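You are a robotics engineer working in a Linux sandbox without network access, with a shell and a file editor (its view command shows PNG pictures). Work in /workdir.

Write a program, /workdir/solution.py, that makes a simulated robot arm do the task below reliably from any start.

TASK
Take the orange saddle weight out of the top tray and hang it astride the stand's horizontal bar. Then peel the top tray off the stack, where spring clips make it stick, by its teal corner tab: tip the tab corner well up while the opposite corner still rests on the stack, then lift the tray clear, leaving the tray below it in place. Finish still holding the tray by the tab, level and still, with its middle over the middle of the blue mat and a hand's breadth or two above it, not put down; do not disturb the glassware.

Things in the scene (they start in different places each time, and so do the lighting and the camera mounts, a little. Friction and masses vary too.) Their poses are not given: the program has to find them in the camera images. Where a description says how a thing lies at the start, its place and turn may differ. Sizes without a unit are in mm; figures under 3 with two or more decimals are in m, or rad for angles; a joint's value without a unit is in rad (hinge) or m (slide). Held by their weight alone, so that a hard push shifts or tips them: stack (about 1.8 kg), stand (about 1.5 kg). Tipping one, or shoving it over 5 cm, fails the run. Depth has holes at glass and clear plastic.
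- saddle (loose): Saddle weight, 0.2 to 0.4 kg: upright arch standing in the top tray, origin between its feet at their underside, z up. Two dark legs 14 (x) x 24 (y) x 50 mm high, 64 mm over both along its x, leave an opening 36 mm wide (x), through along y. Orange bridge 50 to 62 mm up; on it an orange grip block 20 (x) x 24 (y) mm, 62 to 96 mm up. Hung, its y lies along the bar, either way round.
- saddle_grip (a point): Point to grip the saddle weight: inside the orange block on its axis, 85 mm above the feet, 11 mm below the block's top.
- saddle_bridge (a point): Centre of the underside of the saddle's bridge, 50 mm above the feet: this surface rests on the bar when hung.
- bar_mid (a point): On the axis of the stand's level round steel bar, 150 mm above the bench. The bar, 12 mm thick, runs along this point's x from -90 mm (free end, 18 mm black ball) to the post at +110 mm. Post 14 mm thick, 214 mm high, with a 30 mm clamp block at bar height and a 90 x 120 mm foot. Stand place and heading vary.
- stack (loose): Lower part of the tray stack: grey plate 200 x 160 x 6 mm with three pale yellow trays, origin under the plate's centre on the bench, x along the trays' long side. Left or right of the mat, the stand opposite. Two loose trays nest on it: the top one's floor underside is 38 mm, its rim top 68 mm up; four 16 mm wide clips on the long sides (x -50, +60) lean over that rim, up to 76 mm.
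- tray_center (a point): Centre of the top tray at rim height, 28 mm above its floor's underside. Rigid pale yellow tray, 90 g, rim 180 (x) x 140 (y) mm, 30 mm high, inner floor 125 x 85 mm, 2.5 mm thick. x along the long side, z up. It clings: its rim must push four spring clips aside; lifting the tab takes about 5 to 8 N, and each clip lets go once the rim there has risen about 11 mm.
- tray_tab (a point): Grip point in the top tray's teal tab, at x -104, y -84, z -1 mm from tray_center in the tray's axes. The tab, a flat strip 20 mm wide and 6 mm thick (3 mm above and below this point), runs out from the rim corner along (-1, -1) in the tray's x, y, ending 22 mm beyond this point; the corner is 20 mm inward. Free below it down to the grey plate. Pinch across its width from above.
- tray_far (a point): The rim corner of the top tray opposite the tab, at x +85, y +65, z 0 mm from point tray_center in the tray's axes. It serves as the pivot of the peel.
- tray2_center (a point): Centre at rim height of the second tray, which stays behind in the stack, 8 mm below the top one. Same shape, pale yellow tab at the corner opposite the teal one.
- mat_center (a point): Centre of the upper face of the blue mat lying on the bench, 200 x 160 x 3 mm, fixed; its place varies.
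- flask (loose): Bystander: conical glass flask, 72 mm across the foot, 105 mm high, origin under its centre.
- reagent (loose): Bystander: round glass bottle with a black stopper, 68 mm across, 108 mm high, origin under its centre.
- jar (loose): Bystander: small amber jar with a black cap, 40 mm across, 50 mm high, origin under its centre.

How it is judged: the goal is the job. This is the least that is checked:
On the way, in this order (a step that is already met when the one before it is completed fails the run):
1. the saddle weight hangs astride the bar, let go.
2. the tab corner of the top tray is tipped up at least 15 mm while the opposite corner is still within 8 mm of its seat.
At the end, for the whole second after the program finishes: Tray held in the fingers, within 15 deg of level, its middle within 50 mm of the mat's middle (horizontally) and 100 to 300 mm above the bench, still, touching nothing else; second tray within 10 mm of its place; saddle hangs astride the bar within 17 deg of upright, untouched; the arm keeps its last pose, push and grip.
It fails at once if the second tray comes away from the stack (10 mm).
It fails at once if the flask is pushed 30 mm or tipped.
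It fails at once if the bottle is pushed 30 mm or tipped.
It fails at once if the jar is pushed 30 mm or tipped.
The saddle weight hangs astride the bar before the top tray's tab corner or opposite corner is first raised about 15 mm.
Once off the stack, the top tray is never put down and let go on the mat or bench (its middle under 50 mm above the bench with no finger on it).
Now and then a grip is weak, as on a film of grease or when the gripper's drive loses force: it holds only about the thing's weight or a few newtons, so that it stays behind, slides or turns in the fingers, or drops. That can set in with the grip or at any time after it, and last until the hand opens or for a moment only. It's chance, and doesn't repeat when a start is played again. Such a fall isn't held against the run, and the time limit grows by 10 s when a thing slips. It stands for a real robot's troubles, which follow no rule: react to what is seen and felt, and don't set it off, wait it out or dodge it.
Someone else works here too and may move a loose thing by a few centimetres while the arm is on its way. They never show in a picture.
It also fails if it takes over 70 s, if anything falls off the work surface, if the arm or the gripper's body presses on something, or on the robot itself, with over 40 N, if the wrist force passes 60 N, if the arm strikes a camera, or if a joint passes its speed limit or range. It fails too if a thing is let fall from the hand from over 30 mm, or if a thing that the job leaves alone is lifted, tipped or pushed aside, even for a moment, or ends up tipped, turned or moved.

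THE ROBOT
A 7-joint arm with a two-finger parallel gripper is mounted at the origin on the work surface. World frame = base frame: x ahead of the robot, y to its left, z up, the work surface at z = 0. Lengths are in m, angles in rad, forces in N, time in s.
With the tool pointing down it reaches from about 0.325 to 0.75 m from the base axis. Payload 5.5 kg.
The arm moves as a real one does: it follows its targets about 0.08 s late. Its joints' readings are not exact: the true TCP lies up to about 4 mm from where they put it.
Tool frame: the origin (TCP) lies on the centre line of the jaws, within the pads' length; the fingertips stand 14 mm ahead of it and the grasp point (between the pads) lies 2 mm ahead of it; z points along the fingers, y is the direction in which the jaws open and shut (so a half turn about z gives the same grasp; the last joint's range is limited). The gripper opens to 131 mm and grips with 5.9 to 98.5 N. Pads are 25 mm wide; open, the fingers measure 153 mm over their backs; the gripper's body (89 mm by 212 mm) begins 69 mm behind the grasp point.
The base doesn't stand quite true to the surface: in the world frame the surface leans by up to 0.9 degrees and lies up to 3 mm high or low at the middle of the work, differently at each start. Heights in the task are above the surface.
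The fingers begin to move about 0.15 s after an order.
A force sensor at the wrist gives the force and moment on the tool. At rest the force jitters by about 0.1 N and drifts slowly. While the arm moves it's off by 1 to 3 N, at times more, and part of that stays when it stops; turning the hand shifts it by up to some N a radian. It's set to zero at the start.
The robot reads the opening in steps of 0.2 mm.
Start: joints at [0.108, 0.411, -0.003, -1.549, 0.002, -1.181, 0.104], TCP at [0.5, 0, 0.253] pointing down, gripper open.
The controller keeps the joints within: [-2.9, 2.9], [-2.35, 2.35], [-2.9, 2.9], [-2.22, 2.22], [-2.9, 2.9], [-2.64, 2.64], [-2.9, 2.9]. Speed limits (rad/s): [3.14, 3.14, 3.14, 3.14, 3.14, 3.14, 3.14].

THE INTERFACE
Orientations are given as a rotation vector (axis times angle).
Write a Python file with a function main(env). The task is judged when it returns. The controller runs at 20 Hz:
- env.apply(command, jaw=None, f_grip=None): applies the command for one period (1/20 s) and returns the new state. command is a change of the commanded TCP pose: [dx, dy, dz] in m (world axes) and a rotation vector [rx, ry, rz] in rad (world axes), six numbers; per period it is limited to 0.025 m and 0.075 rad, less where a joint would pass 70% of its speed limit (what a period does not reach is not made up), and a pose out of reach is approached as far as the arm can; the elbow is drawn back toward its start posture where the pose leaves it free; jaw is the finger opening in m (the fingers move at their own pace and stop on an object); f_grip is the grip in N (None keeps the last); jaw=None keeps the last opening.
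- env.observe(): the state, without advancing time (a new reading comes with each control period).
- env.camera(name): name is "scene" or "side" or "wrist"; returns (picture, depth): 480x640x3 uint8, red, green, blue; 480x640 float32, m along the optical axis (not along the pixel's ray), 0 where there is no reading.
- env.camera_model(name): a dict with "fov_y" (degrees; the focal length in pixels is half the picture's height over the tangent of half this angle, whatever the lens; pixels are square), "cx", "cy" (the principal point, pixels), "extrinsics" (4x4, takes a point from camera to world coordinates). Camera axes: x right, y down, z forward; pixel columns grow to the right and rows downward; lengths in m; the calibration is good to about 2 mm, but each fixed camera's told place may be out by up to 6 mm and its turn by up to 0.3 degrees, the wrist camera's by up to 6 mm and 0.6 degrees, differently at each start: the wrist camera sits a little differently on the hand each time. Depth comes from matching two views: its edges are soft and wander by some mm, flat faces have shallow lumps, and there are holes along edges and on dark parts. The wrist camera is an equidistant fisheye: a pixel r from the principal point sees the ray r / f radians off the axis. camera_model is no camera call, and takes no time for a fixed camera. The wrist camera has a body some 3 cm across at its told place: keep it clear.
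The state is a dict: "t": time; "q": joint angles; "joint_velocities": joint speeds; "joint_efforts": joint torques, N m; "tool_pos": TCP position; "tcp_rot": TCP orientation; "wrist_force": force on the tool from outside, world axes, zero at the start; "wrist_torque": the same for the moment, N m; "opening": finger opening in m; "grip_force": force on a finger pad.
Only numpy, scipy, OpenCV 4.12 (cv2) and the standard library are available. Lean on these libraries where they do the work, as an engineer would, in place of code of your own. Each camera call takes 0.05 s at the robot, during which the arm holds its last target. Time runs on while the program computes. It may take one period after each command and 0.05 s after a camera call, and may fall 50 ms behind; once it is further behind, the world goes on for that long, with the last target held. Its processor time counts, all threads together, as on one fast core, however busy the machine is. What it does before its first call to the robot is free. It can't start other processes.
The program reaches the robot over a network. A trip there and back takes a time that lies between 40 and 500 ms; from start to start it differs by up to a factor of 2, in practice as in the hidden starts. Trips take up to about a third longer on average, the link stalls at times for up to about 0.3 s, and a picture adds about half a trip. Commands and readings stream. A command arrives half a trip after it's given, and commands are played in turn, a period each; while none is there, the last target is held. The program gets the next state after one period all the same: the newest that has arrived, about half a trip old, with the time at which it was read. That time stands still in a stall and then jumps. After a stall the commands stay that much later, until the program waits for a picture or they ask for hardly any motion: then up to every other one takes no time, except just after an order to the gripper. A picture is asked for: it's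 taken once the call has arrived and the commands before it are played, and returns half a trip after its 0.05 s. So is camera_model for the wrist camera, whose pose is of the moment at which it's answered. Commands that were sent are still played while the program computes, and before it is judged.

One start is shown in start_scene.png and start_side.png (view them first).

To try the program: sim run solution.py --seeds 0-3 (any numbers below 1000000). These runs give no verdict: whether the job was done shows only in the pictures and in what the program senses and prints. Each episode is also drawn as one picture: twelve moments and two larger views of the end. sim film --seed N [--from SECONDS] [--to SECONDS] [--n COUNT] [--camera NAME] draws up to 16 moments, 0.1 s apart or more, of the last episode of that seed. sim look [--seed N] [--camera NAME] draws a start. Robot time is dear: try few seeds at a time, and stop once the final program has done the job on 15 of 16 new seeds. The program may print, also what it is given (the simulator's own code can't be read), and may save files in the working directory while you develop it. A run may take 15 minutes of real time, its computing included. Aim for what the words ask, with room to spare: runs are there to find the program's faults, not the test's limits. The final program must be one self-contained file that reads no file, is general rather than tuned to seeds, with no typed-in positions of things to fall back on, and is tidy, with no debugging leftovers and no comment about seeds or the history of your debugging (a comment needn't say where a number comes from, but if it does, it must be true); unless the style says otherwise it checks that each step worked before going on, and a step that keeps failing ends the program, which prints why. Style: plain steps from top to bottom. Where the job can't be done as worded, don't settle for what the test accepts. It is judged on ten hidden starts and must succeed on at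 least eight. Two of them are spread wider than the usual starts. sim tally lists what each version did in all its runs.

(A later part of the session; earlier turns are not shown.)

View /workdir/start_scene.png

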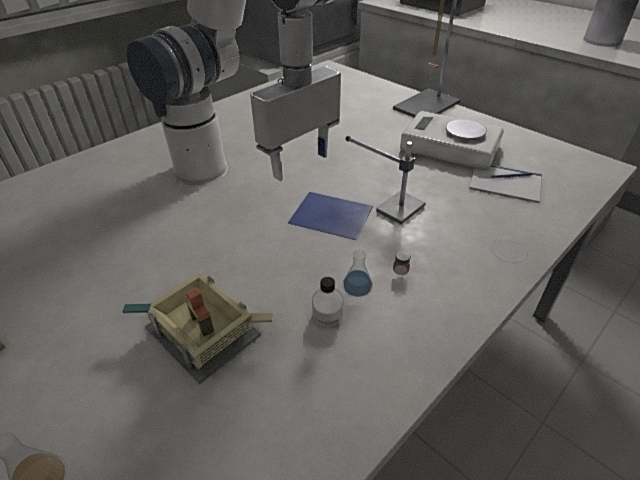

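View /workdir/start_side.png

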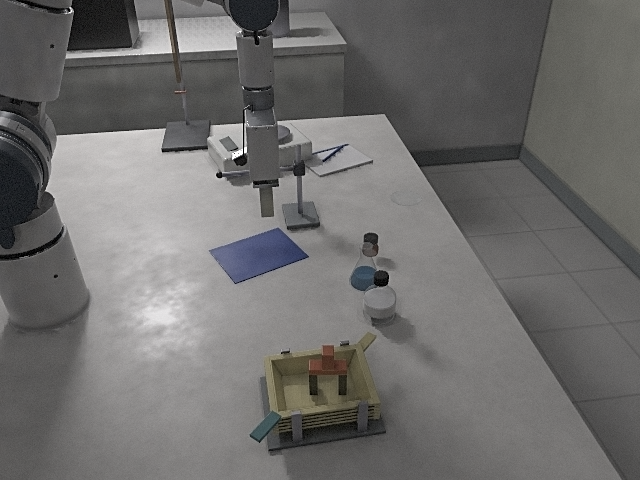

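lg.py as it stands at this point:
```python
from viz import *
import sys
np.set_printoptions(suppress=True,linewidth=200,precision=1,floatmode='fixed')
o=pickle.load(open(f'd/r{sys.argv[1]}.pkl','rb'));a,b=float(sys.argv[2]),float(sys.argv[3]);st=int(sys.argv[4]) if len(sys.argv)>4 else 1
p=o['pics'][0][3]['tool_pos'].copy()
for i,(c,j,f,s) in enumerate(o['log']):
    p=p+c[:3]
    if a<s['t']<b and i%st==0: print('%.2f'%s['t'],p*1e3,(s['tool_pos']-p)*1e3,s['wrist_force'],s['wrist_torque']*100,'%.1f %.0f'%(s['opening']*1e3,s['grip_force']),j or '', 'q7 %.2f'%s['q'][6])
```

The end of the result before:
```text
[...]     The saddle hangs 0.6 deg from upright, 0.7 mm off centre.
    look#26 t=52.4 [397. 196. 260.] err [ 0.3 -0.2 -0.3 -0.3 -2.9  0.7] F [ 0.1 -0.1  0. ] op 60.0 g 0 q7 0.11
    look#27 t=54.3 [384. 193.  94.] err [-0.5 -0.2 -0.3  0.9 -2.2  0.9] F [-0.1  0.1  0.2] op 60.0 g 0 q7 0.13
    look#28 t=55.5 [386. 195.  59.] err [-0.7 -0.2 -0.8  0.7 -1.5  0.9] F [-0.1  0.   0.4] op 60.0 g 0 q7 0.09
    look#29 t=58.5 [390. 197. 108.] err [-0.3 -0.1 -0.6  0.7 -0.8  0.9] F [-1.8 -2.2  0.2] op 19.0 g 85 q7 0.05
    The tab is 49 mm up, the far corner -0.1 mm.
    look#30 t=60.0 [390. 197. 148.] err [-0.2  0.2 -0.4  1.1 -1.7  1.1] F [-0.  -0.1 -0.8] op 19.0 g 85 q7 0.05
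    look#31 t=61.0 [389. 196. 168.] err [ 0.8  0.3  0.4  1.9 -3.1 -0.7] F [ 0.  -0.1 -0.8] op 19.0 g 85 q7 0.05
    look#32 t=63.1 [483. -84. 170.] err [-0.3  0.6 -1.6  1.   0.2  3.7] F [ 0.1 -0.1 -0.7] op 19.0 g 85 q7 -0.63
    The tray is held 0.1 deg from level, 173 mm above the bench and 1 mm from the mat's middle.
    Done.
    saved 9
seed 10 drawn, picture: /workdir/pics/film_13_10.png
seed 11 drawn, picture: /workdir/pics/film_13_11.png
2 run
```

```bash
cd /workdir; python3 lg.py 9 45.1 48.6 1 | cut -c1-100; python3 lg.py 9 27.8 31.5 2| cut -c1-100
```

```text
45.16 [ 438.1 -320.9  198.1] [-0.4 -0.7  0.3] [-0.1 -0.4 -2.3] [-1.6  1.3 -1.7] 19.8 60  q7 -0.34
45.22 [ 438.1 -320.9  197.4] [-0.4 -0.7  1.0] [-0.2 -0.2 -2.4] [-0.4  1.5 -0.8] 19.8 60  q7 -0.34
45.27 [ 438.1 -320.8  196.3] [-0.5 -0.8  2.1] [-0.2 -0.3 -2.5] [-2.1  1.1 -1.0] 19.8 60  q7 -0.34
45.32 [ 438.2 -320.7  195.0] [-0.4 -1.0  3.4] [-0.5 -0.3 -2.1] [-0.4  5.5 -0.6] 19.8 60  q7 -0.34
45.37 [ 438.2 -320.6  193.5] [ 0.1 -1.3  4.6] [-0.0 -0.3 -1.7] [-1.9 -1.2 -1.3] 19.8 60  q7 -0.34
45.42 [ 438.3 -320.5  192.0] [ 0.4 -1.6  5.3] [-0.2 -0.4 -1.8] [-3.3  0.9 -0.2] 19.8 60  q7 -0.34
45.47 [ 438.3 -320.5  190.6] [ 0.5 -1.6  5.4] [ 0.0 -0.3 -1.7] [-2.6 -1.0 -0.5] 19.8 60  q7 -0.34
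45.52 [ 438.4 -320.4  189.5] [ 0.3 -1.4  4.8] [ 0.3 -0.4 -1.7] [-0.2 -0.1 -1.8] 19.8 60  q7 -0.34
45.57 [ 438.4 -320.3  188.8] [ 0.1 -1.0  3.6] [-0.0 -0.3 -2.3] [-0.7 -0.5 -0.2] 19.8 60  q7 -0.34
45.62 [ 438.4 -320.3  188.6] [-0.1 -0.9  2.2] [ 0.0 -0.0 -2.6] [-0.5  1.4  0.6] 19.8 60  q7 -0.34
45.67 [ 438.4 -320.3  188.6] [-0.1 -0.7  1.0] [-0.0 -0.1 -2.5] [-1.1  0.6 -0.8] 19.8 60  q7 -0.34
45.72 [ 438.4 -320.3  188.6] [-0.1 -0.7  0.2] [-0.3 -0.5 -2.7] [-0.5  0.6  0.0] 19.8 60  q7 -0.34
45.77 [ 438.4 -320.3  188.6] [-0.2 -0.7 -0.1] [-0.4 -0.3 -2.6] [-0.4  0.5 -0.1] 19.8 60  q7 -0.34
45.81 [ 438.4 -320.3  188.6] [-0.1 -0.8 -0.1] [-0.2 -0.1 -2.4] [-1.4  0.3 -1.4] 19.8 60  q7 -0.34
45.86 [ 438.4 -320.3  188.6] [-0.1 -0.8  0.1] [-0.2 -0.2 -2.1] [-2.4 -0.6 -0.1] 19.8 60  q7 -0.34
45.88 [ 438.4 -320.3  188.6] [-0.1 -0.9  0.0] [-0.3 -0.3 -2.2] [-2.1 -0.8  0.4] 19.8 60  q7 -0.34
45.88 [ 438.4 -320.3  188.6] [-0.1 -0.9  0.0] [-0.3 -0.3 -2.2] [-2.1 -0.8  0.4] 19.8 60  q7 -0.34
46.02 [ 438.4 -320.3  188.6] [-0.2 -0.8  0.0] [-0.2 -0.3 -2.2] [-2.1 -1.7 -0.2] 19.8 60  q7 -0.34
46.07 [ 438.4 -320.3  188.6] [-0.2 -0.8 -0.1] [-0.1 -0.1 -2.2] [-1.4 -0.2 -0.7] 19.8 60  q7 -0.34
46.12 [ 438.4 -320.3  188.6] [-0.2 -0.8 -0.0] [-0.2 -0.2 -2.3] [-1.1 -0.6 -0.2] 19.8 60  q7 -0.34
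46.16 [ 438.4 -320.3  188.6] [-0.2 -0.8  0.0] [-0.3 -0.3 -2.3] [-0.1  1.0  0.6] 19.8 60  q7 -0.34
46.22 [ 438.4 -320.3  188.6] [-0.3 -0.7  0.0] [-0.2 -0.3 -2.2] [-1.2 -0.2 -0.6] 19.8 60  q7 -0.34
46.26 [ 438.4 -320.3  188.6] [-0.3 -0.7  0.0] [-0.2 -0.2 -2.3] [-1.8 -0.6  0.2] 19.8 60  q7 -0.34
46.32 [ 438.4 -320.3  188.6] [-0.3 -0.7  0.1] [-0.3 -0.3 -2.4] [-1.3 -0.6  0.3] 19.8 60  q7 -0.34
46.36 [ 438.4 -320.3  188.6] [-0.3 -0.7  0.0] [-0.3 -0.3 -2.3] [-2.0 -0.9  0.3] 19.8 60  q7 -0.34
46.42 [ 438.4 -320.3  188.4] [-0.3 -0.7  0.2] [-0.3 -0.2 -2.4] [-0.2  0.1 -0.4] 19.8 60  q7 -0.34
46.47 [ 438.4 -320.3  188.2] [-0.3 -0.7  0.4] [-0.2 -0.3 -2.4] [-1.5 -0.3 -0.7] 19.8 60  q7 -0.34
46.51 [ 438.4 -320.3  188.0] [-0.3 -0.7  0.7] [-0.2 -0.3 -2.4] [-1.4 -0.1 -0.8] 19.8 60  q7 -0.34
46.57 [ 438.4 -320.3  187.8] [-0.4 -0.7  0.9] [-0.1 -0.2 -2.4] [-0.5  0.0  0.2] 19.8 60  q7 -0.34
46.62 [ 438.4 -320.3  187.6] [-0.4 -0.7  1.1] [-0.2  0.0 -2.3] [ 2.2  2.7 -0.4] 19.8 60  q7 -0.34
46.67 [ 438.4 -320.3  187.4] [-0.2 -0.8  1.3] [-0.1 -0.2 -2.0] [-1.0  0.1 -1.1] 19.8 60  q7 -0.34
46.72 [ 438.4 -320.3  187.2] [ 0.0 -0.9  1.3] [ 0.1 -0.4 -2.2] [-3.6 -1.6 -0.9] 19.8 60  q7 -0.34
46.77 [ 438.4 -320.3  187.0] [-0.1 -0.8  1.1] [-0.2 -0.2 -2.5] [ 0.1  0.9 -1.3] 19.8 60  q7 -0.34
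46.82 [ 438.4 -320.3  186.8] [ 0.0 -0.9  1.0] [-0.4 -0.3 -2.3] [-1.9 -0.9 -0.2] 19.8 60  q7 -0.34
46.87 [ 438.4 -320.3  186.6] [ 0.2 -1.0  1.1] [-0.2 -0.2 -2.3] [-2.2 -0.8 -0.7] 19.8 60  q7 -0.34
46.92 [ 438.4 -320.3  186.4] [ 0.2 -1.0  1.1] [-0.4 -0.1 -2.3] [-1.5  0.6 -0.9] 19.8 60  q7 -0.34
46.97 [ 438.4 -320.3  186.2] [ 0.3 -1.1  1.2] [-0.3 -0.1 -2.2] [-0.5  0.4 -1.0] 19.8 60  q7 -0.34
47.02 [ 438.4 -320.3  186.0] [ 0.4 -1.1  1.3] [-0.2 -0.3 -2.2] [-2.6  0.1 -0.6] 19.8 60  q7 -0.34
47.07 [ 438.4 -320.3  185.8] [ 0.5 -1.2  1.3] [-0.0 -0.4 -2.2] [-3.4 -4.0 -0.5] 19.8 60  q7 -0.34
47.12 [ 438.4 -320.3  185.6] [ 0.3 -1.0  1.1] [-0.3 -0.2 -2.0] [-1.7  1.2  0.3] 19.8 60  q7 -0.34
47.17 [ 438.4 -320.3  185.4] [ 0.1 -0.9  1.0] [-0.2 -0.1 -2.3] [-0.8  1.2 -1.4] 19.8 60  q7 -0.34
47.22 [ 438.4 -320.3  185.2] [ 0.0 -0.9  1.0] [-0.0 -0.1 -2.2] [-1.2 -0.1 -0.5] 19.8 60  q7 -0.34
47.27 [ 438.4 -320.3  185.0] [ 0.1 -0.9  1.0] [-0.1 -0.3 -2.2] [ 0.1 -0.0 -1.5] 19.8 60  q7 -0.34
47.32 [ 438.4 -320.3  184.8] [ 0.0 -0.9  1.0] [-0.2 -0.3 -2.2] [-0.4 -0.5 -0.9] 19.8 60  q7 -0.34
47.37 [ 438.4 -320.3  184.6] [-0.0 -0.9  0.9] [-0.3 -0.3 -2.0] [ 0.0 -0.8 -0.7] 19.8 60  q7 -0.34
47.39 [ 438.4 -320.3  184.4] [-0.0 -0.9  1.1] [-0.3 -0.3 -2.1] [-1.4  0.4 -0.7] 19.8 60  q7 -0.34
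47.39 [ 438.4 -320.3  184.2] [-0.0 -0.9  1.3] [-0.3 -0.3 -2.1] [-1.4  0.4 -0.7] 19.8 60  q7 -0.34
47.52 [ 438.4 -320.3  184.0] [ 0.0 -0.9  1.1] [-0.6  0.4  0.5] [12.2  4.8 -0.8] 19.8 60  q7 -0.34
47.57 [ 438.4 -320.3  184.6] [ 0.0 -0.9  0.5] [-0.8  0.6  2.0] [21.6 12.7 -1.4] 19.8 60  q7 -0.34
47.61 [ 438.4 -320.3  184.6] [-0.0 -0.9  0.5] [-1.0  1.0  2.9] [28.8 16.0  0.4] 19.8 60  q7 -0.34
47.67 [ 438.4 -320.3  184.6] [ 0.0 -0.9  0.4] [-1.4  1.7  5.4] [45.4 28.2 -0.8] 19.8 60  q7 -0.34
47.71 [ 438.4 -320.3  184.6] [-0.1 -0.9  0.4] [-1.8  1.9  7.3] [55.3 36.1 -1.0] 19.8 60  q7 -0.34
47.77 [ 438.4 -320.3  184.6] [-0.1 -0.9  0.4] [-1.6  2.1  7.4] [57.1 34.6  1.0] 19.8 60  q7 -0.34
47.82 [ 438.4 -320.3  184.6] [-0.1 -0.9  0.4] [-1.6  1.8  7.0] [51.6 33.0 -0.1] 19.8 60  q7 -0.34
47.86 [ 438.4 -320.3  184.6] [-0.1 -0.9  0.4] [-1.5  1.9  7.0] [52.6 31.9 -0.9] 19.8 60  q7 -0.34
47.91 [ 438.4 -320.3  184.6] [-0.1 -0.9  0.4] [-1.4  1.8  6.9] [51.4 28.3  0.2] 19.8 60  q7 -0.34
48.14 [ 438.4 -320.3  184.6] [-0.1 -0.9  0.4] [-1.3  1.7  6.4] [45.0 25.7 -0.7] 19.8 60 0.06 q7 -0.3
48.20 [ 438.4 -320.3  184.6] [-0.1 -0.9  0.4] [-1.2  1.6  6.4] [46.3 26.6 -0.2] 19.8 60  q7 -0.34
48.25 [ 438.4 -320.3  184.6] [-0.1 -0.9  0.4] [-1.3  1.6  6.4] [45.6 26.4 -1.2] 19.8 60  q7 -0.34
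48.30 [ 438.4 -320.3  184.6] [-0.1 -0.9  0.4] [-1.4  1.7  6.5] [45.6 24.8 -0.0] 19.8 60  q7 -0.34
48.34 [ 438.4 -320.3  184.6] [ 0.1 -1.0  0.3] [ 0.7 -1.4  0.5] [-12.9 -12.9  -0.3] 21.4 0  q7 -0.34
48.40 [ 438.4 -320.3  184.6] [-0.2 -0.8 -0.1] [-0.5  0.2 -0.0] [ 2.6  5.8 -0.5] 30.9 0  q7 -0.34
48.45 [ 438.4 -320.3  184.6] [-0.1 -1.0  0.2] [-0.2 -0.3  0.3] [-2.1  0.2 -0.8] 41.4 0  q7 -0.34
48.50 [ 438.4 -320.3  184.6] [ 0.0 -1.0  0.3] [-0.2 -0.2  0.6] [-2.2 -1.4 -0.9] 52.4 0  q7 -0.34
48.55 [ 438.4 -320.3  184.6] [-0.1 -0.8  0.0] [-0.2 -0.2 -0.0] [-1.5  1.5 -0.1] 57.4 0  q7 -0.34
27.92 [599.3 -26.3 116.7] [-0.1 -2.1  2.3] [-0.5  0.2 -2.7] [89.9 91.0  0.7] 19.8 60  q7 1.99
28.02 [599.4 -26.3 112.6] [-0.1 -1.8  6.0] [-0.7  0.2 -2.0] [83.5 88.2 -1.8] 19.8 60  q7 1.98
28.12 [599.4 -26.4 106.8] [-0.3 -1.5  8.7] [-0.6  0.7 -2.2] [92.2 88.1  3.5] 19.8 60  q7 1.95
28.22 [599.4 -26.4 100.6] [-0.9 -1.5  9.2] [-0.4 -0.1 -2.1] [84.7 88.0 -0.3] 19.8 60  q7 1.93
28.32 [599.5 -26.4  95.5] [-1.1 -0.7  7.0] [-0.9  0.4 -2.1] [89.4 89.1  1.1] 19.8 60  q7 1.91
28.42 [599.5 -26.4  92.6] [-1.4 -0.7  3.4] [-0.7  0.3 -2.9] [89.3 90.6  0.3] 19.8 60  q7 1.89
28.52 [599.5 -26.4  92.2] [-1.5 -1.0 -0.3] [-0.6  0.6 -2.8] [91.5 91.7 -0.7] 19.8 60  q7 1.87
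28.62 [599.5 -26.4  92.2] [-1.0 -1.1 -1.4] [-0.9  0.3 -3.0] [88.2 93.3 -2.6] 19.8 60  q7 1.84
28.72 [599.5 -26.4  92.2] [ 0.3 -0.1 -0.5] [-0.1  0.7 -2.3] [89.1 84.0  4.7] 19.8 60  q7 1.82
28.82 [599.5 -26.4  92.2] [ 0.1 -0.9  0.3] [-0.6  0.0 -2.2] [85.1 90.2 -0.6] 19.8 60  q7 1.80
28.92 [599.5 -26.4  92.2] [ 0.2 -1.2  0.8] [-0.4  0.2 -2.7] [88.7 92.4 -0.5] 19.8 60  q7 1.77
29.01 [599.5 -26.4  92.2] [ 0.4 -1.3  1.4] [-0.6 -0.0 -2.1] [82.5 85.4  0.4] 19.8 60  q7 1.76
29.12 [599.5 -26.4  92.2] [ 0.2 -0.7  0.9] [-0.5  0.4 -2.5] [87.8 88.0  1.4] 19.8 60  q7 1.73
29.22 [599.5 -26.4  92.2] [ 0.1 -0.8  0.5] [-0.6  0.2 -2.5] [88.5 89.8 -0.6] 19.8 60  q7 1.72
29.31 [599.5 -26.4  91.2] [-0.1 -0.9  1.4] [-0.5  0.1 -2.5] [87.2 90.7  0.9] 19.8 60  q7 1.70
29.42 [599.5 -26.4  90.2] [ 0.0 -0.8  2.1] [-0.4  0.0 -2.2] [85.3 86.2  0.5] 19.8 60  q7 1.68
29.51 [599.5 -26.4  89.2] [-0.1 -0.9  1.9] [-0.6  0.2 -2.3] [88.4 89.0  0.5] 19.8 60  q7 1.67
29.62 [599.5 -26.4  88.2] [-0.1 -0.9  1.7] [-0.4 -0.0 -2.6] [88.0 90.3 -0.6] 19.8 60  q7 1.65
29.72 [599.5 -26.4  87.2] [-0.1 -0.9  1.7] [-0.6  0.0 -2.4] [88.0 89.1  0.6] 19.8 60  q7 1.64
29.82 [599.5 -26.4  86.2] [-0.1 -0.9  1.7] [-0.4  0.3 -2.3] [86.9 88.7 -0.1] 19.8 60  q7 1.63
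29.92 [599.5 -26.4  85.2] [-0.1 -0.8  1.6] [-0.4  0.2 -2.3] [88.0 88.7  0.2] 19.8 60  q7 1.61
30.02 [599.5 -26.4  84.2] [-0.1 -0.7  1.6] [-0.8  0.4 -2.4] [86.5 89.0 -0.3] 19.8 60  q7 1.60
30.12 [599.5 -26.4  83.2] [-0.1 -0.7  1.5] [-0.6  0.3 -2.4] [86.7 90.0  0.7] 19.8 60  q7 1.59
30.21 [599.5 -26.4  82.2] [-0.2 -0.7  1.6] [-0.7  0.2 -2.6] [87.8 88.7 -0.2] 19.8 60  q7 1.58
30.32 [599.5 -26.4  81.2] [-0.2 -0.7  1.4] [-0.7  0.1 -2.4] [88.2 89.7 -0.0] 19.8 60  q7 1.57
30.42 [599.5 -26.4  80.2] [-0.1 -0.8  1.8] [-1.9  0.9  3.0] [47.1 55.6 -6.9] 19.8 60  q7 1.56
30.52 [599.5 -26.4  81.7] [ 0.1 -1.0  0.2] [-4.5  2.2 13.8] [-39.6  -3.6 -24.3] 19.8 60 0.06 q7 1.55
30.62 [599.5 -26.4  81.7] [ 0.1 -0.9  0.2] [-3.1  1.7 14.3] [-59.2 -45.1 -16.1] 19.8 60  q7 1.54
30.72 [599.5 -26.4  81.7] [ 0.0 -0.7 -0.0] [ 0.5 -1.4  3.7] [28.1 37.2 -1.0] 20.7 0  q7 1.53
30.82 [599.5 -26.4  81.7] [-0.7 -0.2 -1.3] [-1.4  0.3 -0.2] [61.3 68.2 -3.7] 37.8 0  q7 1.52
30.92 [599.5 -26.4  81.7] [-0.7  0.0 -1.8] [-0.7  0.2 -0.9] [64.6 69.4 -0.9] 56.2 0  q7 1.51
31.02 [598.0 -24.9  84.1] [ 1.1 -1.3 -3.6] [-0.1 -0.1  0.4] [57.4 58.3  0.5] 59.5 0  q7 1.51
31.12 [593.9 -20.9  90.3] [  4.4  -5.2 -10.0] [-0.2  0.3 -0.1] [61.3 59.2  2.3] 60.0 0  q7 1.50
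31.22 [588.6 -15.5  98.6] [  7.2  -9.1 -15.9] [-0.7 -0.7 -1.6] [58.9 72.4 -6.5] 60.0 0  q7 1.49
31.32 [583.7 -10.6 106.1] [  9.1  -7.5 -14.5] [0.3 0.1 0.0] [61.8 59.4  3.5] 60.0 0  q7 1.49
31.42 [580.7  -7.7 110.6] [ 6.3 -5.0 -8.8] [-0.5  0.2  0.3] [56.7 62.7 -0.8] 60.0 0  q7 1.48
```

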